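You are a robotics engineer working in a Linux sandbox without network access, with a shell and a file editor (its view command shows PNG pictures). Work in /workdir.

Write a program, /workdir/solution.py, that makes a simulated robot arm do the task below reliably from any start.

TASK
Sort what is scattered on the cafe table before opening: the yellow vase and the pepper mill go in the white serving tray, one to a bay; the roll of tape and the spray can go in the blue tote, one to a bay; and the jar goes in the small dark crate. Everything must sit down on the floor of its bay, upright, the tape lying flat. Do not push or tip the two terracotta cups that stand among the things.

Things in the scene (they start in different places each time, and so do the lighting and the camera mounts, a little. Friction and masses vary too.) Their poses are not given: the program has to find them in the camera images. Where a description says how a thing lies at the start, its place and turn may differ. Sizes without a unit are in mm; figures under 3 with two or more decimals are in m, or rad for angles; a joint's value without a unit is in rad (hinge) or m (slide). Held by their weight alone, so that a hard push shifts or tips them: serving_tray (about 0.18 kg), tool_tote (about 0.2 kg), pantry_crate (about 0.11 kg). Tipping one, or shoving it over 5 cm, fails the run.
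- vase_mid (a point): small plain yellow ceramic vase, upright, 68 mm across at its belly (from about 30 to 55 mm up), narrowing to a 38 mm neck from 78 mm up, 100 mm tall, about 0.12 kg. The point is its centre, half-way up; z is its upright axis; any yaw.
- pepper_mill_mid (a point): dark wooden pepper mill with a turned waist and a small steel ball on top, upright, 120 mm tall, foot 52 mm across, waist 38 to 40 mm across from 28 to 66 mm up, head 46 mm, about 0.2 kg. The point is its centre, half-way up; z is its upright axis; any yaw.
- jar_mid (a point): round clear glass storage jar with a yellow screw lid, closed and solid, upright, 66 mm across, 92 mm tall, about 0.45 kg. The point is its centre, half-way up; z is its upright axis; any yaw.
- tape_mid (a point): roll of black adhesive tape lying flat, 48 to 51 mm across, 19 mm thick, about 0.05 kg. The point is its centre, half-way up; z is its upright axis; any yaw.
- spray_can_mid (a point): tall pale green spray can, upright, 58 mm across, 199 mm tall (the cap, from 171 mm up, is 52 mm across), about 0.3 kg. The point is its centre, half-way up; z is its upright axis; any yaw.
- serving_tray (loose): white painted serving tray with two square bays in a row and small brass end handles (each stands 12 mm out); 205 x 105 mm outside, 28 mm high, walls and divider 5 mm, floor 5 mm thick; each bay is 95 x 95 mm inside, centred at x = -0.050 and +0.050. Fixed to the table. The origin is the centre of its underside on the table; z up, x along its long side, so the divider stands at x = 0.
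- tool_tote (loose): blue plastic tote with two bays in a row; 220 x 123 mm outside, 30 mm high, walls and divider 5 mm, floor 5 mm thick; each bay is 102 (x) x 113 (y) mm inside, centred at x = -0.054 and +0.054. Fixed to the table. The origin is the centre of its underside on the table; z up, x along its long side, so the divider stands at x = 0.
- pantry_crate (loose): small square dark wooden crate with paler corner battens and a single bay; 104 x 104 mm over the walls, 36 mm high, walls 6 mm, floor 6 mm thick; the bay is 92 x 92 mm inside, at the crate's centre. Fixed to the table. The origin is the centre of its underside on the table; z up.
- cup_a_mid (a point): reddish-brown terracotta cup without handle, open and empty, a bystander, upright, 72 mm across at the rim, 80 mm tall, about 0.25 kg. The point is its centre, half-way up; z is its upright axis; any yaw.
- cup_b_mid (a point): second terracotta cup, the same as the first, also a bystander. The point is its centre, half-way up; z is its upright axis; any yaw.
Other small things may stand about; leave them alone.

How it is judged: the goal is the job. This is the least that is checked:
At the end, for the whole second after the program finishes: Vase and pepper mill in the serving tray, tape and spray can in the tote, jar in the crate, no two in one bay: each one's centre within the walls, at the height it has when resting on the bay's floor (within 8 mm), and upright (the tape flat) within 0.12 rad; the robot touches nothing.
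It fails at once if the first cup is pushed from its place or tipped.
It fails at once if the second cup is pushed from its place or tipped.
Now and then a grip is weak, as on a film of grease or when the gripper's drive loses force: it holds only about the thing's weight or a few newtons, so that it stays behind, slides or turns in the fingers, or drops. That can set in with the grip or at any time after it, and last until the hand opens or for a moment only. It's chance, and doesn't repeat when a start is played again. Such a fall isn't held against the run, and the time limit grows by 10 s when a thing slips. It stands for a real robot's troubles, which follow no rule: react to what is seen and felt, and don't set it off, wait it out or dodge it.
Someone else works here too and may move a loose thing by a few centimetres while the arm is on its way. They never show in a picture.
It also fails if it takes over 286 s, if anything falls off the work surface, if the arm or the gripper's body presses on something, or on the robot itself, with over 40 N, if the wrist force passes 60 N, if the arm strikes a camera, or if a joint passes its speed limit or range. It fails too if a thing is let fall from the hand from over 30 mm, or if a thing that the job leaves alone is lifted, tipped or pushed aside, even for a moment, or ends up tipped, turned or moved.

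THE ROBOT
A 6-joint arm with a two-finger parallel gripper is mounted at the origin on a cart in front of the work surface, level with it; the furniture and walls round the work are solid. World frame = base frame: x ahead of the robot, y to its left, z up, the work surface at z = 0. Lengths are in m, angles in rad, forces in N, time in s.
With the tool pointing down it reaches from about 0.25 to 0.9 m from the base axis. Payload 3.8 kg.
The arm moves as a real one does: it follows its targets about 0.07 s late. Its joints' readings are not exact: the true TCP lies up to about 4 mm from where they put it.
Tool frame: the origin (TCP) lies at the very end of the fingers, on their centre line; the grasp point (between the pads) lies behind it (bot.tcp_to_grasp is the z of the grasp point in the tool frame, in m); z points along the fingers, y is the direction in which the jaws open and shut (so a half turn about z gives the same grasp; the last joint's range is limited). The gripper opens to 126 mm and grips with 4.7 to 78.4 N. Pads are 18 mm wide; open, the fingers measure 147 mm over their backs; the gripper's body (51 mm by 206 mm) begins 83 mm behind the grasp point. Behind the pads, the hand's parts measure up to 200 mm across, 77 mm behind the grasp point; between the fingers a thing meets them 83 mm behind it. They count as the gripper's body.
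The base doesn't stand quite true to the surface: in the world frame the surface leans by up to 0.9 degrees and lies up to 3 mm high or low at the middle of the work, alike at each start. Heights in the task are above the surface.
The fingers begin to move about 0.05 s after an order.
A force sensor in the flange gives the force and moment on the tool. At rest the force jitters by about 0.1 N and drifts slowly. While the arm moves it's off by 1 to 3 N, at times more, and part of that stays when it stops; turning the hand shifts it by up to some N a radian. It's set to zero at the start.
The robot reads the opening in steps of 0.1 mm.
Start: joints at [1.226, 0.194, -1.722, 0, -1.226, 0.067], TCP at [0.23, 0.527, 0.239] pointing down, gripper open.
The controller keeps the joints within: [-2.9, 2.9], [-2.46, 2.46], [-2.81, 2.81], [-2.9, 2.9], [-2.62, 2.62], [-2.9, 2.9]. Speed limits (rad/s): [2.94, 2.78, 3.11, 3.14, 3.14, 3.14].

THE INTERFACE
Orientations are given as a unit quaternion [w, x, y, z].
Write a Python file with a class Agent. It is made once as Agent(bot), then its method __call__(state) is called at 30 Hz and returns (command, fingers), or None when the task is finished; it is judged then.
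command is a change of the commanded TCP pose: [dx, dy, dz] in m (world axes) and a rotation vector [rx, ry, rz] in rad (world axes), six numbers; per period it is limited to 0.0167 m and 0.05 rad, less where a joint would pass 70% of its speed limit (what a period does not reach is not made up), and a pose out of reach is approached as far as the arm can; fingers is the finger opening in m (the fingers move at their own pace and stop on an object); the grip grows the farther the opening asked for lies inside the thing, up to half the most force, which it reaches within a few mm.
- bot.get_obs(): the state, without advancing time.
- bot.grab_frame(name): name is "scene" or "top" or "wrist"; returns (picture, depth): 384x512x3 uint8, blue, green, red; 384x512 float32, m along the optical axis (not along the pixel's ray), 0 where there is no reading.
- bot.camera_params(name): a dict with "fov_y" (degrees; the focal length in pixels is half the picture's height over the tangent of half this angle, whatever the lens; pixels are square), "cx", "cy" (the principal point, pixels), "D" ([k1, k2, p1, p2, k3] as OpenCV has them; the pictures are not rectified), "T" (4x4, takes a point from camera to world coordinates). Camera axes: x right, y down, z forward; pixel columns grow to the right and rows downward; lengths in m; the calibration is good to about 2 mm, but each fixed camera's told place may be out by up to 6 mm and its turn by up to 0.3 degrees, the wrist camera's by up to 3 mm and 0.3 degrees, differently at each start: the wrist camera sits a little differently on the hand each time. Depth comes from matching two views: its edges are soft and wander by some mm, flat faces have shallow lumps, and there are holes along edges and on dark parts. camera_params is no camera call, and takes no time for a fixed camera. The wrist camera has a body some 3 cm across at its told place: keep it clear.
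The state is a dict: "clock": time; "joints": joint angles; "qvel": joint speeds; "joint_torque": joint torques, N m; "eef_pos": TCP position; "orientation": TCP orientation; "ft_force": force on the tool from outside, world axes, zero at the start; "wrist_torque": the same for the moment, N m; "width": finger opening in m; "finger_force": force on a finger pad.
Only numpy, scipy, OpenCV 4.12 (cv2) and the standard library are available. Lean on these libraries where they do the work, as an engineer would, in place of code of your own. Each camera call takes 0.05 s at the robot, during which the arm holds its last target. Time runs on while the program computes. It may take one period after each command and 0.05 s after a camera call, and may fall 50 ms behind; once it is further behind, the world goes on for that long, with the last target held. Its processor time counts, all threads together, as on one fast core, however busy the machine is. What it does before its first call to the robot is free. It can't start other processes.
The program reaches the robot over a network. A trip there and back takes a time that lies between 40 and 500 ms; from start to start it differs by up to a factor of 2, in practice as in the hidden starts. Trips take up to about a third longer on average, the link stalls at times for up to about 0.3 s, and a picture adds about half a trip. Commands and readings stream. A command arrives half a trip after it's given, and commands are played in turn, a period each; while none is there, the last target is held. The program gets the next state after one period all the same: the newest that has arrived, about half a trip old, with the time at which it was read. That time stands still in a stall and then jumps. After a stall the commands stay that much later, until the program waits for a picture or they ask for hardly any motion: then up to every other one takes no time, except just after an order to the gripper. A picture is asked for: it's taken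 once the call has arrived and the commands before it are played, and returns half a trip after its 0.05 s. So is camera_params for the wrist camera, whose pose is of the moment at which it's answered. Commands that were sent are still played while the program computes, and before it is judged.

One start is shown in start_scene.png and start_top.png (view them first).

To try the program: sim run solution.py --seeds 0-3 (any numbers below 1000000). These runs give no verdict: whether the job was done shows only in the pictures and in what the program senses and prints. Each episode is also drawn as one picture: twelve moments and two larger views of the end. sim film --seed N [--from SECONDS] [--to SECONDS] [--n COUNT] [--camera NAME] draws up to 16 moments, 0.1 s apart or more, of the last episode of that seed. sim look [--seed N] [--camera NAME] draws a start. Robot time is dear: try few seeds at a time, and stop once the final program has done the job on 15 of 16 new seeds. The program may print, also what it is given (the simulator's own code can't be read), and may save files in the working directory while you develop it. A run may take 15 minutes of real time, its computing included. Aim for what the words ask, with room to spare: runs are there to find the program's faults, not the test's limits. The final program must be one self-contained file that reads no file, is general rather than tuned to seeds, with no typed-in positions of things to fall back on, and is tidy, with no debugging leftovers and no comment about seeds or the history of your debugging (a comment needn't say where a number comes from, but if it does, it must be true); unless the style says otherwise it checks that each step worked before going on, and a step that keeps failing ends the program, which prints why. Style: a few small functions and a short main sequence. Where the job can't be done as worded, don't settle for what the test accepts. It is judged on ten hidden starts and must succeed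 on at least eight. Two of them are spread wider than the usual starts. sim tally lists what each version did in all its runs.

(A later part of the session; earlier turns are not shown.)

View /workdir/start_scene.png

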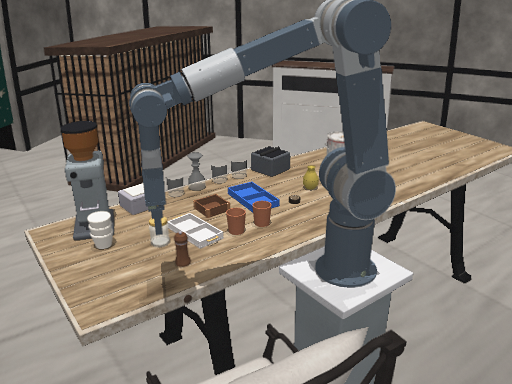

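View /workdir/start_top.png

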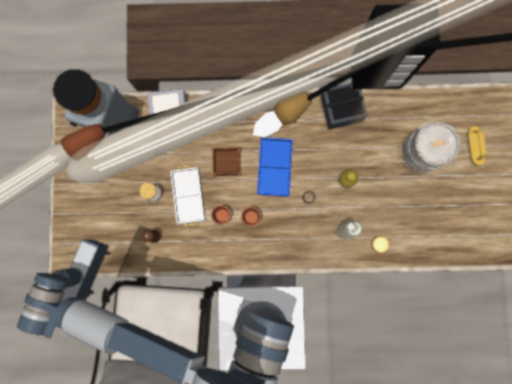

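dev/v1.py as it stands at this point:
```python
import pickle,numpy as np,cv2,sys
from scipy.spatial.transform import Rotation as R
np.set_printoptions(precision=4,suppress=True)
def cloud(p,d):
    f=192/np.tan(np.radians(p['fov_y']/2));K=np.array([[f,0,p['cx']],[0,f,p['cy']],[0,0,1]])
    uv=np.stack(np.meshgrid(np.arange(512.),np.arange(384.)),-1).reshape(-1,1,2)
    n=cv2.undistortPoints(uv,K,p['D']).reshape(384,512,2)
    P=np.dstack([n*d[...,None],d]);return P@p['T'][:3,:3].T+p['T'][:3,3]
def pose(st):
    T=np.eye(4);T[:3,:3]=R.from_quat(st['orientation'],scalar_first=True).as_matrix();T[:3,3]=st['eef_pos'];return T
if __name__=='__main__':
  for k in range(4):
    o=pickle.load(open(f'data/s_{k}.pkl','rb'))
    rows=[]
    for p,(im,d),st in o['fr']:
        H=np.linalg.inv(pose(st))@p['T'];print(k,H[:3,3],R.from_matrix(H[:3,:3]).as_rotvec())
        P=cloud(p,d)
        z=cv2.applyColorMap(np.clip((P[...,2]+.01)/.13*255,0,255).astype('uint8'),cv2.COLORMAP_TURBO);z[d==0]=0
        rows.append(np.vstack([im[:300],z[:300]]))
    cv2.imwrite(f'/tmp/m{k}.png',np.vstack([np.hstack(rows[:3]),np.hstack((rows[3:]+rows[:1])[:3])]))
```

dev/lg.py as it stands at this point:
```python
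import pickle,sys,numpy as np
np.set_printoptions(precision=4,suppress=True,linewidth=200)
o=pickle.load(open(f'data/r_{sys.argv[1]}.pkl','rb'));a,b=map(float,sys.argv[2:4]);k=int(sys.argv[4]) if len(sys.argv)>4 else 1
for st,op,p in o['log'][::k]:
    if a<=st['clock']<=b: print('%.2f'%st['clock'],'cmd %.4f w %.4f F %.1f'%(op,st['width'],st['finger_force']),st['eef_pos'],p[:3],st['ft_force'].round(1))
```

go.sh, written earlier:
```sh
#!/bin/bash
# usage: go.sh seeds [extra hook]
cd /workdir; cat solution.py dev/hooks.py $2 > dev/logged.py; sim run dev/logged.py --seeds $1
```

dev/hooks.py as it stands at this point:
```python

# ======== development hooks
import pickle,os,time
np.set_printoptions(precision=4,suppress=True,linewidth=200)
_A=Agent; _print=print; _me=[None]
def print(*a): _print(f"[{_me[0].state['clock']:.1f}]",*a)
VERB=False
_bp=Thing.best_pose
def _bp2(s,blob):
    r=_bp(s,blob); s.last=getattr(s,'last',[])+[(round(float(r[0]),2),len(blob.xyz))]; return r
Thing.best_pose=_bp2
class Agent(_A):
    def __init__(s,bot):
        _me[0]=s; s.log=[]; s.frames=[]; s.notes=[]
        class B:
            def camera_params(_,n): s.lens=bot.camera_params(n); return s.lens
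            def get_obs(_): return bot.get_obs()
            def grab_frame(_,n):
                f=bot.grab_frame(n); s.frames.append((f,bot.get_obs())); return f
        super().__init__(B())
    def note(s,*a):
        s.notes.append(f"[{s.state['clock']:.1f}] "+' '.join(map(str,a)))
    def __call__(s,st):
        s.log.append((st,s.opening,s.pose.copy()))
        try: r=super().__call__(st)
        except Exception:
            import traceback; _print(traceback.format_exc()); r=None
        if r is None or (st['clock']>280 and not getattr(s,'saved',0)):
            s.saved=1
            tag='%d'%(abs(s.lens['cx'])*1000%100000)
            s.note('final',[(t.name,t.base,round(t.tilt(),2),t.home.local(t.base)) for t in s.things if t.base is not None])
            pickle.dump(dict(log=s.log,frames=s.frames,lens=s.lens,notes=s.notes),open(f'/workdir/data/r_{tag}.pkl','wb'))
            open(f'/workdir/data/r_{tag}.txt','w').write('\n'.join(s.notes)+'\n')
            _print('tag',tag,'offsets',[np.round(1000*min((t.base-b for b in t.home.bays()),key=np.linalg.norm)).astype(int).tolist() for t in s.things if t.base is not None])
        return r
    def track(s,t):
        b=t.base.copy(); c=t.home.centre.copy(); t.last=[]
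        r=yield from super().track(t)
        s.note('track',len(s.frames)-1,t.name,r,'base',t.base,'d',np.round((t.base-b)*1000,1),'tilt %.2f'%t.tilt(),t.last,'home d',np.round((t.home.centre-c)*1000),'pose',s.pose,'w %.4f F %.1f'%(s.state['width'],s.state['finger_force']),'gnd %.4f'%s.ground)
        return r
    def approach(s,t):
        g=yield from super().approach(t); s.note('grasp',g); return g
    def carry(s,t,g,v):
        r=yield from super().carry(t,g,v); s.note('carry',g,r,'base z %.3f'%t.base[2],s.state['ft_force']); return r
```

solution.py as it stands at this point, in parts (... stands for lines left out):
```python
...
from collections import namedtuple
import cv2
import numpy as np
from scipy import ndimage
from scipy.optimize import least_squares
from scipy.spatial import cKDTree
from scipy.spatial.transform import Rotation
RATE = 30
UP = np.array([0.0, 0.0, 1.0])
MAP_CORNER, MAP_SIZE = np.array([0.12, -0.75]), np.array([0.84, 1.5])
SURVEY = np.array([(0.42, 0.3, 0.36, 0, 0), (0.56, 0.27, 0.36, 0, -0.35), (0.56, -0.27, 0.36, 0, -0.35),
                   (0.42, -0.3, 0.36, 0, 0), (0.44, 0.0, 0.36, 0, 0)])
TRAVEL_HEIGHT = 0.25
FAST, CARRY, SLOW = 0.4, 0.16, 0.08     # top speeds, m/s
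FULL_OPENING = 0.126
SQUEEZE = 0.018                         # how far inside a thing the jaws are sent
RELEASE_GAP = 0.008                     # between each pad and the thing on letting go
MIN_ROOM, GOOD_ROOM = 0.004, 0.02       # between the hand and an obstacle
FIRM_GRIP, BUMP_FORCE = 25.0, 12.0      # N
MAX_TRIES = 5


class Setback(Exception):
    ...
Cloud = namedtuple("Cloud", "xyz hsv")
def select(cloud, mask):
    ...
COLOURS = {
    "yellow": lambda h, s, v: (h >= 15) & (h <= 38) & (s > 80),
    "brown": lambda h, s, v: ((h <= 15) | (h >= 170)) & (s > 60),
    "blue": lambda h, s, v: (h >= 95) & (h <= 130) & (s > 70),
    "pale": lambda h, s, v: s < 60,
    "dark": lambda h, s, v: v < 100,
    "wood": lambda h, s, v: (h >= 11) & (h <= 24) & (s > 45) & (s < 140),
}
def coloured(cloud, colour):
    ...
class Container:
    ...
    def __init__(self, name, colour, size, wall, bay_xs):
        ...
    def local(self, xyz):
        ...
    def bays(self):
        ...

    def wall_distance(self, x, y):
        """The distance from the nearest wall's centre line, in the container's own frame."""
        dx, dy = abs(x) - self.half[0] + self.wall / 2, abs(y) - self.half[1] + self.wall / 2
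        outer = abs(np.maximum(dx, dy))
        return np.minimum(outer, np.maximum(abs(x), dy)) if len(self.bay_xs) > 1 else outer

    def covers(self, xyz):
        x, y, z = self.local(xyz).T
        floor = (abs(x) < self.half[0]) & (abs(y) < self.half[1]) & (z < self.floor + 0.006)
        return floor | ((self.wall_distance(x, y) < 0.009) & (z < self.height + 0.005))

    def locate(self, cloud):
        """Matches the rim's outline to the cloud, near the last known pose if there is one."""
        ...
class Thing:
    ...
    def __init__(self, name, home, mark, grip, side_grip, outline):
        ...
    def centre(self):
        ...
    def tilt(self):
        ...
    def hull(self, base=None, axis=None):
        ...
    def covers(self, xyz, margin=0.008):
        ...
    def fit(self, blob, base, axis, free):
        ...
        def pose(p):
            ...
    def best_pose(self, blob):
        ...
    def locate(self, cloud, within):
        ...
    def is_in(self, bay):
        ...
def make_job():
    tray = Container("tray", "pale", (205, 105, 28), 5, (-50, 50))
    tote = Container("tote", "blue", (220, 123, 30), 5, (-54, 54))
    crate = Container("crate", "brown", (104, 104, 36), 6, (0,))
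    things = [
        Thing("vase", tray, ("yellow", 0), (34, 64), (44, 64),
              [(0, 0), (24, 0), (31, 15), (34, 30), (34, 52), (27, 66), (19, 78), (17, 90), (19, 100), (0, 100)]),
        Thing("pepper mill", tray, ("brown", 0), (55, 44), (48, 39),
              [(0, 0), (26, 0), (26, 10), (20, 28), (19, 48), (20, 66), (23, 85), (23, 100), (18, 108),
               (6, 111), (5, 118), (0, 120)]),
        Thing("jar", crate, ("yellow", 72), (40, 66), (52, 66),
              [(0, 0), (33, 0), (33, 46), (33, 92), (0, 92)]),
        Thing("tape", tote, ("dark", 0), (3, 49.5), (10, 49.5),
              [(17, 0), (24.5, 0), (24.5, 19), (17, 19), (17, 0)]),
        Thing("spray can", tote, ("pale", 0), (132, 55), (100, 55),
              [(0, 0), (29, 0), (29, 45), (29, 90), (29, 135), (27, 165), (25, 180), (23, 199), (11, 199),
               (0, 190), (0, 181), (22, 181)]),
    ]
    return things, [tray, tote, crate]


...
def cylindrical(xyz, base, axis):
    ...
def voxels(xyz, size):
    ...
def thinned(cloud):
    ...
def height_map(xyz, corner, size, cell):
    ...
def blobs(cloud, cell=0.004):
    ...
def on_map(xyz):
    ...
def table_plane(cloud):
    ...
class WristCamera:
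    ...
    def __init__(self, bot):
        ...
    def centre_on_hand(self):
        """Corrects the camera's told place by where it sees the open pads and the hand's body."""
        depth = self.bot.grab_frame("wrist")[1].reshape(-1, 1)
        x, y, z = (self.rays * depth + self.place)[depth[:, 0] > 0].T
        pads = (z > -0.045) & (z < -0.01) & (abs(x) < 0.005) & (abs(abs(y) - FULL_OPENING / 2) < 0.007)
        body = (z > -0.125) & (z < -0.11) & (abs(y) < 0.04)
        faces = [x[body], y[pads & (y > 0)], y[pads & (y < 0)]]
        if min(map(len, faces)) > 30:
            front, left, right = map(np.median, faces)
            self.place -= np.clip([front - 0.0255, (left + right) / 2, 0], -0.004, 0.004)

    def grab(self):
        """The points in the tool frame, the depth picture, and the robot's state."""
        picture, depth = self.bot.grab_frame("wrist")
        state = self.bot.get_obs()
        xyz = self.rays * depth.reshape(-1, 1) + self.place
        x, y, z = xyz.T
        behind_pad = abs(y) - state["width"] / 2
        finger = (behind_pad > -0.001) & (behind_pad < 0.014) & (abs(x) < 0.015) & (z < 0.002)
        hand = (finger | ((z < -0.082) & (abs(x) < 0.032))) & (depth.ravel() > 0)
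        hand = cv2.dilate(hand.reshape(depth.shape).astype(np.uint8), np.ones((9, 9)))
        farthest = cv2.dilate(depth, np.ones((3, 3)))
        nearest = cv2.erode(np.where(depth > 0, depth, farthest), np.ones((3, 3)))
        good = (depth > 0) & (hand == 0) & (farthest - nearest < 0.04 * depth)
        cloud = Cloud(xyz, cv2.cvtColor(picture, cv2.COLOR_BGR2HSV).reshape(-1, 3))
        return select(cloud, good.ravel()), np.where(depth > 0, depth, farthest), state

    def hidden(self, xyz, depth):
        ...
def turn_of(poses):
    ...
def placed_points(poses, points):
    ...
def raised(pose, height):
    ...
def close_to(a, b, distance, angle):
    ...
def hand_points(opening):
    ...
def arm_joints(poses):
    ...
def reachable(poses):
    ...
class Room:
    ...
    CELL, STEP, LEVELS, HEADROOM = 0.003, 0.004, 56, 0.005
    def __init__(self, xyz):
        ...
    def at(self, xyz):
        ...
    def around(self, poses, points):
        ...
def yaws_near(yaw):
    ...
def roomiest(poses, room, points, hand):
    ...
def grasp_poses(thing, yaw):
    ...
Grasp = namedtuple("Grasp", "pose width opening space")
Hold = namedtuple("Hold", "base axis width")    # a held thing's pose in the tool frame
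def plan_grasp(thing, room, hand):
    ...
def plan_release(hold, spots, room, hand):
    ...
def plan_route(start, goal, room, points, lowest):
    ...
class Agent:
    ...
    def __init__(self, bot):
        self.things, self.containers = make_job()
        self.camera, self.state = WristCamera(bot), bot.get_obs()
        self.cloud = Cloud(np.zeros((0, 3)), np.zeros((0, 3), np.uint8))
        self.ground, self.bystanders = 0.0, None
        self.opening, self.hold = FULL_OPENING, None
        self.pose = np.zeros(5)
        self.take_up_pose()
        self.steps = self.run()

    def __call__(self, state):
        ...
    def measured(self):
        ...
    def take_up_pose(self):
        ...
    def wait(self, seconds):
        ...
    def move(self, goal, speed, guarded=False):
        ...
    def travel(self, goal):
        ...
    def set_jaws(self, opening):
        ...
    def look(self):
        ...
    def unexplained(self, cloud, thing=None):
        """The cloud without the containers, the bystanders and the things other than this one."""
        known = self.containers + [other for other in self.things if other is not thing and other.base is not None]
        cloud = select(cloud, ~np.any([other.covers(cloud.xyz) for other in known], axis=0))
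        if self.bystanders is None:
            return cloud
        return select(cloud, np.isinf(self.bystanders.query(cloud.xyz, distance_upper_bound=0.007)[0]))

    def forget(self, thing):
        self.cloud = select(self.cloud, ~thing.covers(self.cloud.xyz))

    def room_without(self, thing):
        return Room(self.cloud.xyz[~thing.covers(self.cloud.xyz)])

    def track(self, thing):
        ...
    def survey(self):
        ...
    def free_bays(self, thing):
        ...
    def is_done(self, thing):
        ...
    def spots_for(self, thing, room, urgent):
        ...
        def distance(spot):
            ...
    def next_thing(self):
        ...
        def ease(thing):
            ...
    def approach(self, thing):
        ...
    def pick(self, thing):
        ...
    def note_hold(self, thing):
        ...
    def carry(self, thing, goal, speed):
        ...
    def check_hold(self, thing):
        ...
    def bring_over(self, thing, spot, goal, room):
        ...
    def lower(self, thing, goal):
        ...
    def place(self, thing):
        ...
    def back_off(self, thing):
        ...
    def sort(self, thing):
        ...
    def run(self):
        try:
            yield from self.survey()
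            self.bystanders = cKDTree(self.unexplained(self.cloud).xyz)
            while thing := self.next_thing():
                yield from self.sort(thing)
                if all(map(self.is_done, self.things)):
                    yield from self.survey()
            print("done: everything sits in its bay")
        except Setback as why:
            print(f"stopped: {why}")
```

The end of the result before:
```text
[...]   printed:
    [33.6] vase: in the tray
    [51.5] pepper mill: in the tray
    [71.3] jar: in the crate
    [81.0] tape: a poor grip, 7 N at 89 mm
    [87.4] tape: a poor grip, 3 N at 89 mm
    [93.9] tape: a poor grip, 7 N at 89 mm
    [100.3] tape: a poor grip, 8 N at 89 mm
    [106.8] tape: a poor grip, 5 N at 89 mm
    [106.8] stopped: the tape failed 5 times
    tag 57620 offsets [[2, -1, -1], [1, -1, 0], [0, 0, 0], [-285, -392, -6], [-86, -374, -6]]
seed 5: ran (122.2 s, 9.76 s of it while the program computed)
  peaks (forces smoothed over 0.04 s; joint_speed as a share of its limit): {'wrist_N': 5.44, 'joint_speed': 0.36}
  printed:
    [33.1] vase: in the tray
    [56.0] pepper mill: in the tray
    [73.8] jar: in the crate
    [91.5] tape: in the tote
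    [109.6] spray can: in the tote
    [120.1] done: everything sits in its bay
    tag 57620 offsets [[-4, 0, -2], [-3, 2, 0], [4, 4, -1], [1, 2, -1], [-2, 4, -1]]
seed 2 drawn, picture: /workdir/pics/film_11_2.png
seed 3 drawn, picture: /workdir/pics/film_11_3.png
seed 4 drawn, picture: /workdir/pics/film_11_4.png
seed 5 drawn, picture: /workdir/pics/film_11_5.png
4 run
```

```bash
cd /workdir; sed -i "s|tag='%d'%(abs(s.lens\['cx'\])\*1000%100000)|tag='%d'%(int(s.frames[0][0][0].sum())%100000)|" dev/hooks.py; grep tape data/r_57620.txt | cut -c1-230 | head -8; sim film --seed 4 --from 78 --to 82 --n 6 --camera wrist
cat > dev/v4.py <<'E'
from v1 import *
import glob
for f in sorted(glob.glob('data/[sr]_*.pkl')):
    o=pickle.load(open(f,'rb'))
    if 'fr' in o: p,(im,d),st=o['fr'][0]
    else: p=o['lens'];(im,d),st=o['frames'][0]
    P=cloud(p,d).reshape(-1,3);Ti=np.linalg.inv(pose(st));Q=P@Ti[:3,:3].T+Ti[:3,3];C=im.reshape(-1,3).astype(int)
    ok=(d.ravel()>0);x,y,z=Q.T
    inner=ok&(abs(abs(y)-.064)<.006)&(abs(x)<.012)&(z<.01)&(z>-.08)
    red=inner&(C[:,2]>C[:,0]+4)
    body=ok&(z>-.125)&(z<-.11)&(abs(y)<.04);fx=np.median(x[body])
    face=ok&(abs(x-fx)<.001)&(abs(y)<.04)&(z<-.08)
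    row=np.median([np.argmax((d[250:,u]>0)&(d[250:,u]<.13)) for u in range(240,330)])+250
    print(f,'red top',np.percentile(z[red&(y>0)],[2,5]),np.percentile(z[red&(y<0)],[2,5]),'tip',np.percentile(z[red],99),'body x',round(fx,4),'low',np.percentile(z[face],99.5).round(4),row)
E
python3 dev/v4.py
```

```text
[80.7] track 22 tape True base [ 0.4014  0.3428 -0.0009] d [-5.3  3.3  0.3] tilt 0.00 [(0.98, 546)] home d [0. 0.] pose [0.4067 0.3394 0.0453 0.3491 0.    ] w 0.0890 F 0.0 gnd 0.0060
[83.0] track 23 tape True base [ 0.4018  0.3424 -0.0009] d [ 0.5 -0.3 -0. ] tilt 0.00 [(0.99, 635)] home d [0. 0.] pose [0.4014 0.3428 0.0023 0.3491 0.    ] w 0.0890 F 0.0 gnd 0.0058
[86.5] track 24 tape True base [ 0.4016  0.3427 -0.001 ] d [-0.2  0.2 -0.1] tilt 0.00 [(0.82, 347), (0.98, 478)] home d [0. 0.] pose [0.4014 0.3428 0.0677 0.3491 0.    ] w 0.0890 F 0.0 gnd 0.0062
[88.3] track 25 tape True base [ 0.402   0.3435 -0.0008] d [0.4 0.8 0.2] tilt 0.00 [(0.95, 181), (0.98, 571)] home d [0. 0.] pose [0.4016 0.3427 0.0481 0.3491 0.    ] w 0.0890 F 0.0 gnd 0.0060
[90.5] track 26 tape True base [ 0.4022  0.343  -0.0009] d [ 0.2 -0.4 -0.1] tilt 0.00 [(0.99, 637)] home d [0. 0.] pose [0.402  0.3435 0.0025 0.3491 0.    ] w 0.0890 F 0.0 gnd 0.0058
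[94.1] track 27 tape True base [ 0.4021  0.3434 -0.0008] d [-0.1  0.3  0.1] tilt 0.00 [(0.82, 341), (0.98, 515)] home d [0. 0.] pose [0.402  0.3435 0.0678 0.3491 0.    ] w 0.0890 F 0.0 gnd 0.0061
[95.9] track 28 tape True base [ 0.4024  0.3438 -0.0008] d [ 0.3  0.4 -0. ] tilt 0.00 [(0.9, 157), (0.98, 558)] home d [0. 0.] pose [0.4021 0.3434 0.0483 0.3491 0.    ] w 0.0890 F 0.0 gnd 0.0060
[98.2] track 29 tape True base [ 0.4026  0.3435 -0.0009] d [ 0.2 -0.2 -0.1] tilt 0.00 [(0.99, 635)] home d [0. 0.] pose [0.4024 0.3438 0.0025 0.3491 0.    ] w 0.0890 F 0.0 gnd 0.0058
picture: /workdir/pics/part_1_4.png
data/r_57620.pkl red top [-0.0516 -0.0511] [-0.0518 -0.0515] tip -0.002094281838255399 body x 0.0235 low -0.1035 296.0
data/s_0.pkl red top [-0.0516 -0.051 ] [-0.0525 -0.0519] tip -0.002355415301510095 body x 0.0244 low -0.1039 294.0
data/s_1.pkl red top [-0.0522 -0.0517] [-0.0531 -0.0526] tip -0.000908457129400811 body x 0.0257 low -0.1048 292.0
data/s_2.pkl red top [-0.0517 -0.0512] [-0.052  -0.0515] tip -0.002320731060438271 body x 0.0235 low -0.1036 296.0
data/s_3.pkl red top [-0.049  -0.0484] [-0.0501 -0.0496] tip 0.0010688728070457388 body x 0.0264 low -0.1015 282.0
```

```bash
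cd /workdir; python3 - <<'E'
s=open('solution.py').read()
def rep(a,b):
    global s
    assert s.count(a)==1,a
    s=s.replace(a,b)
a=s.index('        depth = self.bot.grab_frame("wrist")[1]');b=s.index("    def grab(")
s=s[:a]+'''        picture, depth = self.bot.grab_frame("wrist")
        x, y, z = (self.rays * depth.reshape(-1, 1) + self.place).T
        blue, _, red = picture.reshape(-1, 3).T.astype(int)
        pads = (red > blue + 4) & (z > -0.08) & (z < 0) & (abs(x) < 0.012) & (abs(abs(y) - FULL_OPENING / 2) < 0.007)
        faces = [x[(z > -0.125) & (z < -0.11) & (abs(y) < 0.04)], y[pads & (y > 0)], y[pads & (y < 0)]]
        if min(map(len, faces)) > 30:
            front, left, right = map(np.median, faces)
            error = [front - BODY_FRONT, (left + right) / 2, np.percentile(z[pads], 2) + PAD_LENGTH]
            self.place -= np.clip(error, -0.004, 0.004)

'''+s[b:]
rep("FULL_OPENING = 0.126\n","FULL_OPENING, PAD_LENGTH, BODY_FRONT = 0.126, 0.0525, 0.0255\n")
rep("(3, 49.5), (10, 49.5)","(7, 49), (10, 49)")
rep("""        if self.bystanders is None:
            return cloud
        return select(cloud, np.isinf(self.bystanders.query(cloud.xyz, distance_upper_bound=0.007)[0]))
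""","""        return select(cloud, self.bystanders.at(cloud.xyz) > 0.007)
""")
rep("self.ground, self.bystanders = 0.0, None","self.ground, self.bystanders = 0.0, Room(self.cloud.xyz)")
rep("self.bystanders = cKDTree(self.unexplained(self.cloud).xyz)","self.bystanders = self.find_bystanders()")
rep("""    def forget(self, thing):""","""    def find_bystanders(self):
        \"\"\"The room taken by whatever stands clear of the things and containers: it is never looked for.\"\"\"
        rest = self.unexplained(self.cloud).xyz
        ours = [t.covers(rest, 0.015) for t in self.things] + [c.covers(rest, 0.018) for c in self.containers]
        return Room(rest[~np.any(ours, axis=0)])

    def forget(self, thing):""")
rep("    def covers(self, xyz):\n","    def covers(self, xyz, margin=0.009):\n")
rep("(self.wall_distance(x, y) < 0.009)","(self.wall_distance(x, y) < margin)")
open('solution.py','w').write(s)
E
rm data/r_*; dev/go.sh 4; dev/go.sh 6-9
```

```text
seed 4: ran (126.47 s, 9.91 s of it while the program computed)
  peaks (forces smoothed over 0.04 s; joint_speed as a share of its limit): {'wrist_N': 6.45, 'joint_speed': 0.32}
  printed:
    [33.5] vase: in the tray
    [51.6] pepper mill: in the tray
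    [71.3] jar: in the crate
    [92.3] tape: in the tote
    [112.9] spray can: in the tote
    [124.3] done: everything sits in its bay
    tag 99219 offsets [[6, 0, -2], [1, 0, 0], [2, -1, 0], [0, -5, -1], [3, -5, -1]]
seed 4 drawn, picture: /workdir/pics/film_12_4.png
1 run
seed 6: ran (118.25 s, 10.19 s of it while the program computed)
  peaks (forces smoothed over 0.04 s; joint_speed as a share of its limit): {'wrist_N': 4.49, 'joint_speed': 0.35}
  printed:
    [33.2] vase: in the tray
    [51.3] pepper mill: in the tray
    [69.2] jar: in the crate
    [87.3] tape: in the tote
    [105.7] spray can: in the tote
    [116.2] done: everything sits in its bay
    tag 56310 offsets [[2, -3, -2], [1, -2, 0], [5, -2, 0], [1, 0, -1], [0, 6, 0]]
seed 7: ran (132.27 s, 10.78 s of it while the program computed)
  peaks (forces smoothed over 0.04 s; joint_speed as a share of its limit): {'wrist_N': 4.59, 'joint_speed': 0.51}
  printed:
    [32.6] vase: in the tray
    [51.3] pepper mill: in the tray
    [70.7] jar: in the crate
    [81.7] tape: a poor grip, 2 N at 48 mm
    [98.3] tape: in the tote
    [118.9] spray can: in the tote
    [129.9] done: everything sits in its bay
    tag 37431 offsets [[3, -2, -1], [0, -2, 0], [0, -1, -1], [-1, 1, -1], [-1, -7, 0]]
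seed 8: ran (135.0 s, 10.67 s of it while the program computed)
  peaks (forces smoothed over 0.04 s; joint_speed as a share of its limit): {'wrist_N': 5.07, 'joint_speed': 0.5}; upsets: ['vase was moved 16 mm at 17.9 s']
  printed:
    [38.0] vase: in the tray
    [57.1] pepper mill: in the tray
    [79.1] jar: in the crate
    [99.3] tape: in the tote
    [121.0] spray can: in the tote
    [132.6] done: everything sits in its bay
    tag 88109 offsets [[5, -5, -1], [1, 0, -1], [6, -3, 0], [-1, -3, -1], [0, -2, 0]]
seed 9: ran (125.81 s, 10.49 s of it while the program computed)
  peaks (forces smoothed over 0.04 s; joint_speed as a share of its limit): {'wrist_N': 5.0, 'joint_speed': 0.35}; upsets: ['vase was moved 22 mm at 16.5 s']
  printed:
    [36.8] vase: in the tray
    [53.8] pepper mill: in the tray
    [72.9] jar: in the crate
    [90.6] tape: in the tote
    [113.1] spray can: in the tote
    [123.7] done: everything sits in its bay
    tag 28318 offsets [[-3, 1, -2], [-2, 4, 0], [3, 4, 0], [2, 5, -1], [-1, -6, -1]]
seed 6 drawn, picture: /workdir/pics/film_16_6.png
seed 7 drawn, picture: /workdir/pics/film_16_7.png
seed 8 drawn, picture: /workdir/pics/film_16_8.png
seed 9 drawn, picture: /workdir/pics/film_16_9.png
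4 run
```

View /workdir/pics/film_16_8.png

```bash
cd /workdir; python3 dev/lg.py 37431 78.6 80.3 2; grep -n "tape" data/r_37431.txt | cut -c1-250;  grep -h track data/r_88109.txt | cut -c1-220; sim tally
```

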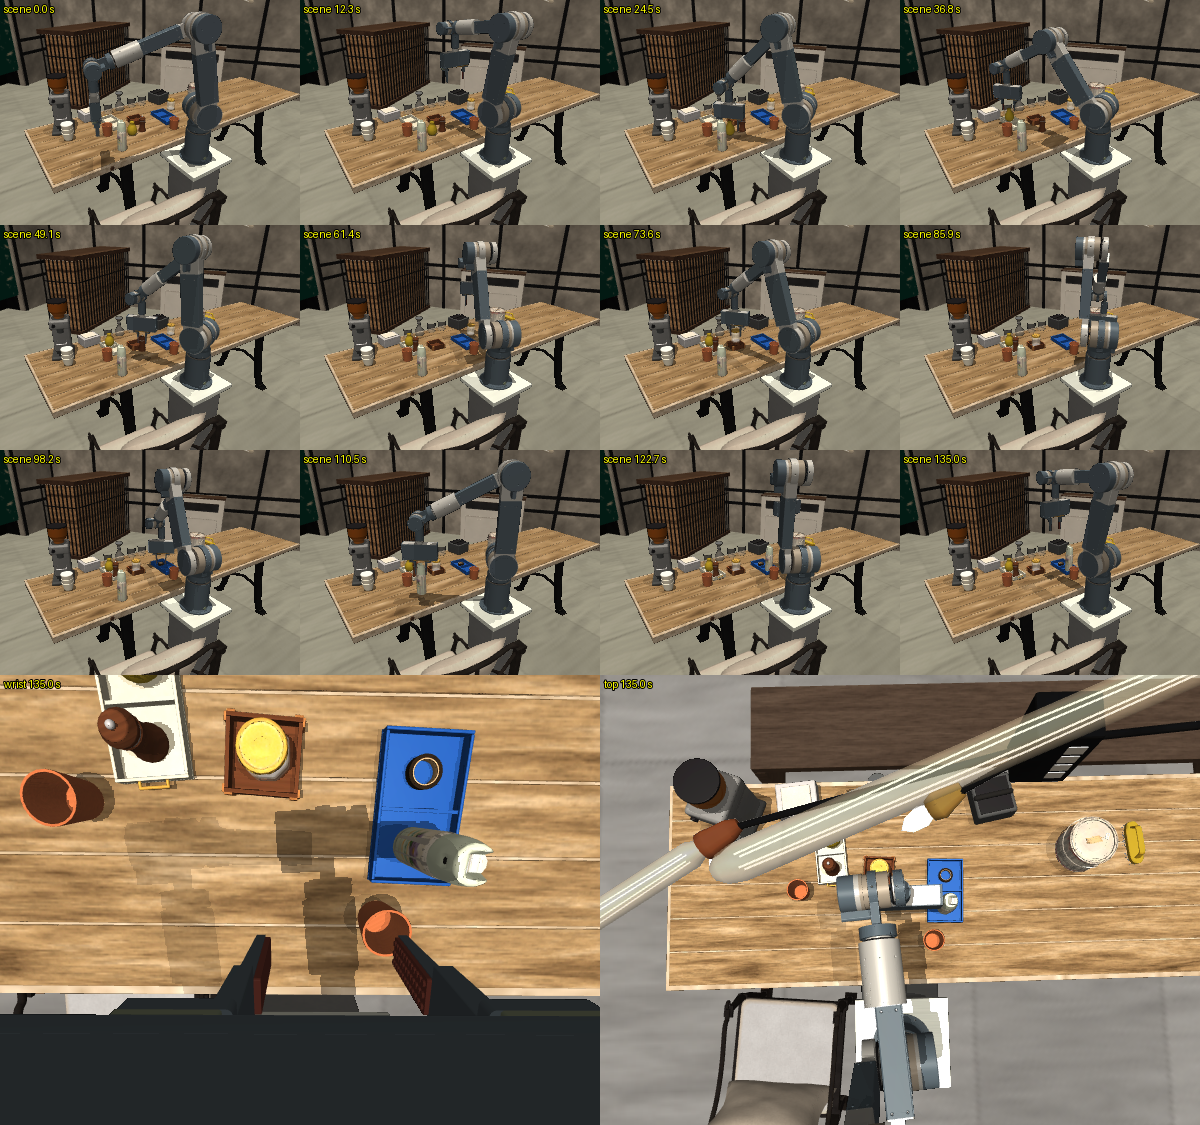

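```text
78.67 cmd 0.0310 w 0.0470 F 39.2 [0.4736 0.3977 0.0123] [0.474  0.3978 0.0062] [-1.  -3.   0.1]
78.72 cmd 0.0310 w 0.0470 F 39.2 [0.4736 0.3977 0.0124] [0.474  0.3978 0.0062] [-1.  -3.   0.2]
78.80 cmd 0.0310 w 0.0470 F 39.2 [0.4736 0.3977 0.0124] [0.474  0.3978 0.0062] [-1.5 -3.4 -0.4]
78.86 cmd 0.0310 w 0.0476 F 6.9 [0.4736 0.3977 0.0127] [0.474  0.3978 0.0062] [-1.3 -2.9 -0.6]
78.93 cmd 0.0310 w 0.0477 F 2.1 [0.4736 0.3976 0.013 ] [0.474  0.3978 0.0062] [-1.2 -3.1 -0.2]
78.99 cmd 0.0310 w 0.0477 F 2.0 [0.4736 0.3977 0.0131] [0.474  0.3978 0.0062] [-1.2 -3.  -0.5]
79.07 cmd 0.0310 w 0.0477 F 2.0 [0.4736 0.3977 0.0131] [0.474  0.3978 0.0062] [-1.2 -3.1 -0.3]
79.13 cmd 0.0890 w 0.0477 F 2.0 [0.4736 0.3977 0.0131] [0.474  0.3978 0.0062] [-1.3 -3.1 -0.4]
79.20 cmd 0.0890 w 0.0477 F 2.0 [0.4736 0.3977 0.0131] [0.474  0.3978 0.0062] [-1.2 -3.1 -0.4]
79.27 cmd 0.0890 w 0.0477 F 2.0 [0.4736 0.3977 0.0131] [0.474  0.3978 0.0062] [-1.3 -3.2 -0.6]
79.32 cmd 0.0890 w 0.0477 F 2.0 [0.4736 0.3977 0.0131] [0.474  0.3978 0.0062] [-1.4 -3.1 -0.5]
79.38 cmd 0.0890 w 0.0477 F 2.0 [0.4736 0.3977 0.0131] [0.474  0.3978 0.0062] [-1.2 -3.2 -0.5]
79.47 cmd 0.0890 w 0.0477 F 2.0 [0.4736 0.3977 0.0131] [0.474  0.3978 0.0062] [-1.1 -3.1 -0.5]
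79.51 cmd 0.0890 w 0.0477 F 2.0 [0.4736 0.3977 0.0131] [0.474  0.3978 0.0062] [-1.3 -3.1 -0.5]
79.57 cmd 0.0890 w 0.0477 F 2.0 [0.4736 0.3977 0.0131] [0.474  0.3978 0.0062] [-1.1 -3.1 -0.6]
79.62 cmd 0.0890 w 0.0515 F 0.0 [0.4737 0.3977 0.0131] [0.474  0.3978 0.0062] [-1.4 -3.  -0.3]
79.72 cmd 0.0890 w 0.0722 F 0.0 [0.4736 0.3977 0.0131] [0.474  0.3978 0.0062] [-1.1 -3.1 -0.3]
79.77 cmd 0.0890 w 0.0810 F 0.0 [0.4736 0.3977 0.0131] [0.474  0.3978 0.0062] [-1.2 -3.  -0.4]
79.83 cmd 0.0890 w 0.0870 F 0.0 [0.4737 0.3977 0.0131] [0.474  0.3978 0.0062] [-1.2 -3.1 -0.4]
79.92 cmd 0.0890 w 0.0887 F 0.0 [0.4736 0.3977 0.0131] [0.474  0.3978 0.0062] [-1.2 -3.  -0.4]
79.99 cmd 0.0890 w 0.0890 F 0.0 [0.4736 0.3977 0.0131] [0.474  0.3978 0.0065] [-1.2 -3.1 -0.4]
80.05 cmd 0.0890 w 0.0890 F 0.0 [0.4736 0.3977 0.0131] [0.474  0.3978 0.0087] [-1.2 -3.1 -0.5]
80.12 cmd 0.0890 w 0.0890 F 0.0 [0.4736 0.3977 0.0131] [0.474  0.3978 0.0139] [-1.1 -3.1 -0.6]
80.19 cmd 0.0890 w 0.0890 F 0.0 [0.4736 0.3977 0.0131] [0.474  0.3978 0.0217] [-1.1 -3.2 -0.4]
80.26 cmd 0.0890 w 0.0890 F 0.0 [0.4736 0.3977 0.0131] [0.474  0.3978 0.0305] [-1.1 -3.  -0.4]
40:[75.6] track 21 tape True base [ 0.474   0.3978 -0.0009] d [-3.4  3.3  0.2] tilt 0.00 [(0.99, 548)] home d [0. 0.] pose [ 0.4774  0.3945  0.047  -0.8727  0.    ] w 0.0890 F 0.0 gnd 0.0069
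42:[77.8] track 22 tape True base [ 0.4745  0.398  -0.0008] d [0.5 0.2 0.1] tilt 0.00 [(0.99, 612)] home d [0. 0.] pose [ 0.474   0.3978  0.0062 -0.8727  0.    ] w 0.0890 F 0.0 gnd 0.0067
43:[81.7] track 23 tape True base [ 0.4739  0.3976 -0.0009] d [-0.6 -0.4 -0.1] tilt 0.00 [(0.98, 526)] home d [0. 0.] pose [ 0.474   0.3978  0.0679 -0.8727  0.    ] w 0.0890 F 0.0 gnd 0.0070
44:[83.4] track 24 tape True base [ 0.4745  0.3978 -0.0009] d [0.6 0.3 0.1] tilt 0.00 [(0.99, 555)] home d [0. 0.] pose [ 0.4739  0.3976  0.0482 -0.8727  0.    ] w 0.0890 F 0.0 gnd 0.0069
46:[85.6] track 25 tape True base [ 0.4744  0.3977 -0.001 ] d [-0.1 -0.1 -0.1] tilt 0.00 [(0.99, 606)] home d [0. 0.] pose [ 0.4745  0.3978  0.0063 -0.8727  0.    ] w 0.0890 F 0.0 gnd 0.0067
48:[88.7] track 26 tape True base [0.4753 0.3984 0.0469] d [0.9 0.7 1.9] tilt 0.00 [(0.98, 584)] home d [0. 0.] pose [ 0.4745  0.3978  0.0521 -0.8727  0.    ] w 0.0470 F 39.2 gnd 0.0069
52:[93.5] track 27 tape True base [ 0.6155 -0.0009  0.0482] d [ 0.8 -1.5  1.3] tilt 0.00 [(0.98, 582)] home d [1. 3.] pose [ 0.614  -0.0001  0.0547 -0.6981 -0.    ] w 0.0470 F 39.2 gnd 0.0043
56:[98.3] track 28 tape True base [0.6145 0.0034 0.0044] d [-1.3  1.6 -2.6] tilt 0.00 [(0.98, 522)] home d [-1.  1.] pose [ 0.6144  0.0026  0.0759 -0.6981 -0.    ] w 0.0630 F 0.0 gnd 0.0044
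70:[129.9] final [('vase', array([ 0.6344, -0.2814,  0.0039]), np.float64(0.0), array([ 0.0528, -0.0019,  0.0039])), ('pepper mill', array([ 0.5324, -0.2705,  0.0052]), np.float64(0.0), array([-0.0497, -0.0017,  0.0052])), ('jar', array([0.6284, 0.18
[18.8] track 6 vase True base [ 0.4449  0.2067 -0.0005] d [ 7.3 15.2  0.8] tilt 0.00 [(0.96, 1509)] home d [0. 0.] pose [ 0.4376  0.1914  0.1279 -0.8727  0.    ] w 0.1080 F 0.0 gnd 0.0054
[22.1] track 7 vase True base [ 0.4447  0.2062 -0.0006] d [-0.2 -0.4 -0.1] tilt 0.00 [(0.97, 1463)] home d [0. 0.] pose [ 0.4449  0.2067  0.1294 -0.8727  0.    ] w 0.1080 F 0.0 gnd 0.0055
[25.1] track 8 vase True base [ 0.4452  0.2066 -0.0011] d [ 0.6  0.3 -0.4] tilt 0.00 [(0.97, 1649)] home d [0. 0.] pose [ 0.4447  0.2062  0.0336 -0.8727  0.    ] w 0.1080 F 0.0 gnd 0.0053
[28.4] track 9 vase True base [0.4451 0.2067 0.044 ] d [-0.1  0.1  1. ] tilt 0.00 [(0.97, 1553)] home d [0. 0.] pose [ 0.4447  0.2062  0.0775 -0.8727  0.    ] w 0.0662 F 39.2 gnd 0.0054
[32.9] track 10 vase True base [0.7081 0.2308 0.0419] d [-0.8 -0.8 -2.1] tilt 0.00 [(0.97, 1555)] home d [0. 0.] pose [ 0.7085  0.2312  0.0782 -0.8727 -0.    ] w 0.0662 F 39.2 gnd 0.0047
[38.0] track 11 vase True base [0.7082 0.2312 0.0042] d [-0.7 -0.4 -2.8] tilt 0.00 [(0.96, 1374)] home d [-3.  5.] pose [ 0.7093  0.2319  0.1556 -0.8727 -0.    ] w 0.0822 F 0.0 gnd 0.0061
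[42.3] track 12 pepper mill True base [ 0.4428  0.1038 -0.0002] d [ 1.7  1.5 -0.2] tilt 0.00 [(0.97, 1034)] home d [0. 0.] pose [ 0.4411  0.1023  0.1392 -0.8727 -0.    ] w 0.0920 F 0.0 gnd 0.0049
[45.2] track 13 pepper mill True base [ 0.4432  0.1044 -0.0003] d [ 0.4  0.7 -0.1] tilt 0.00 [(0.97, 1382)] home d [0. 0.] pose [ 0.4428  0.1038  0.055  -0.8727  0.    ] w 0.0920 F 0.0 gnd 0.0047
[48.4] track 14 pepper mill True base [0.4438 0.1046 0.0438] d [0.6 0.1 0.8] tilt 0.00 [(0.98, 1288)] home d [0. 0.] pose [ 0.4428  0.1038  0.0982 -0.8727  0.    ] w 0.0426 F 39.2 gnd 0.0048
[52.0] track 15 pepper mill True base [0.6057 0.2307 0.0413] d [-0.4 -0.7 -2.5] tilt 0.00 [(0.97, 1259)] home d [-1. -1.] pose [ 0.605   0.2306  0.0979 -0.8727 -0.    ] w 0.0426 F 39.2 gnd 0.0051
[57.1] track 16 pepper mill True base [0.6047 0.2298 0.0047] d [-0.4 -0.6 -2.3] tilt 0.00 [(0.97, 991)] home d [ 1. -1.] pose [ 0.6044  0.2303  0.1642 -0.8727 -0.    ] w 0.0586 F 0.0 gnd 0.0059
[62.7] track 17 jar True base [ 0.6281 -0.3132 -0.0003] d [3.1 2.7 0.4] tilt 0.00 [(0.97, 1561)] home d [0. 0.] pose [ 0.625  -0.316   0.1246 -0.8727  0.    ] w 0.1060 F 0.0 gnd 0.0026
[65.6] track 18 jar True base [ 0.6284 -0.3123 -0.0004] d [ 0.3  0.9 -0.1] tilt 0.00 [(0.97, 1699)] home d [0. 0.] pose [ 0.6281 -0.3132  0.0399 -0.8727  0.    ] w 0.1060 F 0.0 gnd 0.0025
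[68.8] track 19 jar True base [ 0.6283 -0.3135  0.0527] d [-0.2 -1.1  1.7] tilt 0.00 [(0.96, 1648)] home d [0. 0.] pose [ 0.6281 -0.3132  0.0912 -0.8727  0.    ] w 0.0655 F 39.2 gnd 0.0026
[73.6] track 20 jar True base [0.5852 0.0699 0.0502] d [-0.8  1.9 -2.5] tilt 0.00 [(0.97, 1646)] home d [ 3. -1.] pose [ 0.5859  0.0683  0.0891 -0.8727 -0.    ] w 0.0655 F 39.2 gnd 0.0047
[79.1] track 21 jar True base [0.5894 0.0644 0.0057] d [ 0.4 -2.6 -2.3] tilt 0.00 [(0.97, 1491)] home d [-1.  1.] pose [ 0.5897  0.0653  0.1499 -0.8727 -0.    ] w 0.0815 F 0.0 gnd 0.0048
[84.8] track 22 tape True base [ 0.334  -0.3759 -0.0008] d [ 6.  -3.3  0.8] tilt 0.00 [(0.99, 537)] home d [0. 0.] pose [ 0.3279 -0.3726  0.0501 -0.8727  0.    ] w 0.0890 F 0.0 gnd 0.0020
[87.1] track 23 tape True base [ 0.334  -0.3758 -0.0009] d [ 0.1  0.1 -0.2] tilt 0.00 [(0.99, 588)] home d [0. 0.] pose [ 0.334  -0.3759  0.0064 -0.8727  0.    ] w 0.0890 F 0.0 gnd 0.0019
[90.3] track 24 tape True base [ 0.3343 -0.3757  0.0451] d [0.2 0.1 0.1] tilt 0.00 [(0.99, 641)] home d [0. 0.] pose [ 0.334  -0.3759  0.0522 -0.8727  0.    ] w 0.0471 F 39.2 gnd 0.0020
[94.5] track 25 tape True base [ 0.5704 -0.1629  0.0436] d [ 1.5  1.  -1.5] tilt 0.00 [(0.98, 579)] home d [5. 1.] pose [ 0.5687 -0.1641  0.051  -0.6981 -0.    ] w 0.0471 F 39.2 gnd 0.0032
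[99.3] track 26 tape True base [ 0.5726 -0.1639  0.0043] d [-1.4 -1.1 -2.7] tilt 0.00 [(0.98, 551)] home d [-1.  1.] pose [ 0.5722 -0.164   0.076  -0.6981  0.    ] w 0.0631 F 0.0 gnd 0.0033
[103.9] track 27 spray can True base [ 0.308   0.3434 -0.0007] d [-5.5  0.4  0.1] tilt 0.00 [(0.89, 1359)] home d [0. 0.] pose [ 0.3134  0.343   0.2247 -0.6981  0.    ] w 0.0980 F 0.0 gnd 0.0067
[106.9] track 28 spray can True base [ 0.3078  0.344  -0.0004] d [-0.2  0.5  0.3] tilt 0.00 [(0.95, 1639)] home d [0. 0.] pose [ 0.308   0.3434  0.1315 -0.6981  0.    ] w 0.0980 F 0.0 gnd 0.0065
[110.1] track 29 spray can True base [0.3086 0.3451 0.0468] d [0.9 1.1 1.8] tilt 0.00 [(0.95, 1571)] home d [0. 0.] pose [ 0.308   0.3434  0.1768 -0.6981  0.    ] w 0.0517 F 39.0 gnd 0.0066
[115.7] track 30 spray can True base [ 0.4638 -0.1577  0.0481] d [-1.2 -1.5  1.3] tilt 0.00 [(0.94, 1608)] home d [ 1. -3.] pose [ 0.4644 -0.1578  0.18   -0.6981  0.    ] w 0.0517 F 39.0 gnd 0.0034
[121.0] track 31 spray can True base [ 0.4649 -0.1583  0.0047] d [-1.2  0.9 -2.3] tilt 0.00 [(0.88, 1195)] home d [-1.  1.] pose [ 0.4666 -0.1593  0.2559 -0.6981 -0.    ] w 0.0677 F 0.0 gnd 0.0035
version 1, dev/probe0.py: 1 runs, on seeds 1; peak wrist force 0 N, highest fall 0 mm, largest shift of a thing to be left alone 0 mm
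version 2, dev/probe1.py: 4 runs, on seeds 1-4; peak wrist force 2 N, highest fall 0 mm, largest shift of a thing to be left alone 0 mm
version 3, dev/logged.py: 1 runs, on seeds 1; peak wrist force 3 N, highest fall 0 mm, largest shift of a thing to be left alone 0 mm
version 4, dev/logged.py: 1 runs, on seeds 1; peak wrist force 37 N, highest fall 30 mm, largest shift of a thing to be left alone 0 mm
version 5, dev/logged.py: 4 runs, on seeds 2-5; peak wrist force 41 N, highest fall 1 mm, largest shift of a thing to be left alone 0 mm
version 6, dev/logged.py: 5 runs, on seeds 4,6-9; peak wrist force 6 N, highest fall 1 mm, largest shift of a thing to be left alone 0 mm
The program as it stands hasn't run.
```

```bash
cd /workdir; cat > dev/inject.py <<'E'

_B=Agent
class Agent(_B):
    """opens the jaws a little for some periods at a random time of each thing's first carry"""
    def __init__(s,bot):
        super().__init__(bot); s.rng=np.random.default_rng(int(s.frames[0][0][0].sum())+SALT); s.hit=set(); s.ticks=0; s.when=None
    def carry(s,t,g,v):
        if t.name not in s.hit and s.when is None:
            s.hit.add(t.name); s.when=int(s.rng.uniform(10,150)); s.n=int(s.rng.choice([2,3,10,10])); s.cur=t
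        return (yield from super().carry(t,g,v))
    def __call__(s,st):
        r=super().__call__(st)
        if r is None: return r
        if s.when is not None and not s.hold: s.when=None
        if s.when is not None:
            s.when-=1
            if s.when<=0:
                s.when=None; s.ticks=s.n; s.w=st['width']+0.0025; print('  INJECT',s.cur.name,s.n,s.pose); s.note('INJECT',s.n,s.pose)
        if s.ticks>0:
            s.ticks-=1; return r[0],max(s.w,r[1])
        return r
SALT=0
E
dev/go.sh 10-13 dev/inject.py
```

```text
seed 10: stopped at 219.33 s: the program stopped with an error, or used up its computing time (219.33 s, 19.18 s of it while the program computed)
  peaks (forces smoothed over 0.04 s; joint_speed as a share of its limit): {'wrist_N': 5.35, 'joint_speed': 0.49}
  printed:
    Traceback (most recent call last):
      File "/workdir/dev/logged.py", line 826, in __call__
        r=super().__call__(st)
      File "/workdir/dev/logged.py", line 802, in __call__
        pickle.dump(dict(log=s.log,frames=s.frames,lens=s.lens,notes=s.notes),open(f'/workdir/data/r_{tag}.pkl','wb'))
        ~~~~~~~~~~~^^^^^^^^^^^^^^^^^^^^^^^^^^^^^^^^^^^^^^^^^^^^^^^^^^^^^^^^^^^^^^^^^^^^^^^^^^^^^^^^^^^^^^^^^^^^^^^^^^^
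    OSError: [Errno 27] File too large
    [26.9]   INJECT vase 2 [0.4775 0.2616 0.078  0.     0.    ]
    [42.6] vase: it slipped out of the fingers
    [54.4]   INJECT pepper mill 10 [ 0.4    -0.3     0.0972  0.      0.    ]
    [59.0] pepper mill: it slipped out of the fingers
    [77.1] pepper mill: in the tray
    [86.6]   INJECT jar 10 [ 0.4085 -0.1521  0.0912  0.      0.    ]
    [91.6] jar: it slipped out of the fingers
    [110.2] jar: in the crate
    [121.4] tape: a poor grip, 4 N at 48 mm
    [131.1]   INJECT tape 3 [ 0.6677 -0.0573  0.052  -0.6981  0.    ]
    [135.0] tape: in the tote
    [144.9]   INJECT spray can 2 [ 0.2965 -0.3571  0.1774 -0.6981  0.    ]
    [149.5] spray can: the grip was unsteady
    [167.3] spray can: in the tote
    [180.1] vase: there is no room for the fingers
    [193.1] vase: there is no room for the fingers
    [206.2] vase: there is no room for the fingers
    [219.1] vase: there is no room for the fingers
    [219.1] stopped: the vase failed 5 times
seed 11: stopped at 152.32 s: the program stopped with an error, or used up its computing time (152.32 s, 13.2 s of it while the program computed)
  peaks (forces smoothed over 0.04 s; joint_speed as a share of its limit): {'wrist_N': 10.96, 'joint_speed': 0.48}
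  printed:
    Traceback (most recent call last):
      File "/workdir/dev/logged.py", line 826, in __call__
        r=super().__call__(st)
      File "/workdir/dev/logged.py", line 802, in __call__
        pickle.dump(dict(log=s.log,frames=s.frames,lens=s.lens,notes=s.notes),open(f'/workdir/data/r_{tag}.pkl','wb'))
        ~~~~~~~~~~~^^^^^^^^^^^^^^^^^^^^^^^^^^^^^^^^^^^^^^^^^^^^^^^^^^^^^^^^^^^^^^^^^^^^^^^^^^^^^^^^^^^^^^^^^^^^^^^^^^^
    OSError: [Errno 27] File too large
    [25.3]   INJECT vase 2 [0.476  0.2809 0.0776 0.     0.    ]
    [33.5] vase: in the tray
    [45.7]   INJECT pepper mill 3 [0.6433 0.2661 0.098  0.     0.    ]
    [51.4] pepper mill: in the tray
    [62.5]   INJECT jar 3 [0.6179 0.0803 0.0912 0.     0.    ]
    [66.4] jar: it slipped out of the fingers
    [82.8] jar: in the crate
    [94.4]   INJECT tape 10 [ 0.4187 -0.1494  0.0522 -1.0154 -0.    ]
    [97.9] tape: it slipped out of the fingers
    [115.0] tape: in the tote
    [126.2] spray can: a poor grip, 8 N at 52 mm
    [136.7]   INJECT spray can 10 [ 0.5929 -0.1294  0.177  -0.6338  0.    ]
    [141.5] spray can: in the tote
    [152.2] done: everything sits in its bay
seed 12: stopped at 214.89 s: the program stopped with an error, or used up its computing time (214.89 s, 20.41 s of it while the program computed)
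  peaks (forces smoothed over 0.04 s; joint_speed as a share of its limit): {'wrist_N': 6.59, 'joint_speed': 0.5}
  printed:
    Traceback (most recent call last):
      File "/workdir/dev/logged.py", line 826, in __call__
        r=super().__call__(st)
      File "/workdir/dev/logged.py", line 802, in __call__
        pickle.dump(dict(log=s.log,frames=s.frames,lens=s.lens,notes=s.notes),open(f'/workdir/data/r_{tag}.pkl','wb'))
        ~~~~~~~~~~~^^^^^^^^^^^^^^^^^^^^^^^^^^^^^^^^^^^^^^^^^^^^^^^^^^^^^^^^^^^^^^^^^^^^^^^^^^^^^^^^^^^^^^^^^^^^^^^^^^^
    OSError: [Errno 27] File too large
    [26.2]   INJECT vase 3 [ 0.4122 -0.2443  0.0774  0.      0.    ]
    [42.7] vase: it slipped out of the fingers
    [57.5]   INJECT pepper mill 2 [0.403  0.1615 0.148  0.     0.    ]
    [67.0] pepper mill: the grip was unsteady
    [85.1] pepper mill: in the tray
    [99.7]   INJECT jar 3 [ 0.6247  0.1603  0.0912  0.6981 -0.    ]
    [109.2] jar: in the crate
    [117.9]   INJECT spray can 10 [0.4862 0.2158 0.177  0.6981 0.    ]
    [122.9] spray can: the grip was unsteady
    [141.3] spray can: in the tote
    [156.3]   INJECT tape 3 [ 0.6046 -0.0126  0.015  -0.8727 -0.    ]
    [159.4] tape: in the tote
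    [173.9] vase: there is no room for the fingers
    [187.6] vase: there is no room for the fingers
    [201.0] vase: there is no room for the fingers
    [214.7] vase: there is no room for the fingers
    [214.7] stopped: the vase failed 5 times
seed 13: stopped at 224.37 s: the program stopped with an error, or used up its computing time (224.37 s, 18.15 s of it while the program computed)
  peaks (forces smoothed over 0.04 s; joint_speed as a share of its limit): {'wrist_N': 22.75, 'joint_speed': 0.33}; upsets: ['vase was moved 32 mm at 17.7 s']
  printed:
    Traceback (most recent call last):
      File "/workdir/dev/logged.py", line 826, in __call__
        r=super().__call__(st)
      File "/workdir/dev/logged.py", line 802, in __call__
        pickle.dump(dict(log=s.log,frames=s.frames,lens=s.lens,notes=s.notes),open(f'/workdir/data/r_{tag}.pkl','wb'))
        ~~~~~~~~~~~^^^^^^^^^^^^^^^^^^^^^^^^^^^^^^^^^^^^^^^^^^^^^^^^^^^^^^^^^^^^^^^^^^^^^^^^^^^^^^^^^^^^^^^^^^^^^^^^^^^
    OSError: [Errno 27] File too large
    [28.1]   INJECT vase 2 [ 0.3852 -0.284   0.0766 -0.1745  0.    ]
    [32.3] vase: it slipped out of the fingers
    [46.8] vase: it slipped out of the fingers
    [66.5] vase: in the tray
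    [79.0]   INJECT pepper mill 10 [ 0.487  -0.26    0.0979 -0.1745 -0.    ]
    [87.8] pepper mill: the grip was unsteady
    [104.0] pepper mill: in the tray
    [117.2]   INJECT jar 2 [ 0.45   -0.1     0.0908 -0.1745 -0.    ]
    [122.2] jar: it slipped out of the fingers
    [143.6] jar: in the crate
    [153.1]   INJECT tape 10 [ 0.3777  0.2771  0.052  -0.3491  0.    ]
    [159.1] tape: it slipped out of the fingers
    [180.4] tape: in the tote
    [189.1]   INJECT spray can 10 [ 0.4121  0.1204  0.1521 -0.8727  0.    ]
    [194.7] spray can: the grip was unsteady
    [212.2] spray can: in the tote
    [224.1] done: everything sits in its bay
seed 10 drawn, picture: /workdir/pics/film_20_10.png
seed 11 drawn, picture: /workdir/pics/film_20_11.png
seed 12 drawn, picture: /workdir/pics/film_20_12.png
seed 13 drawn, picture: /workdir/pics/film_20_13.png
4 run
```

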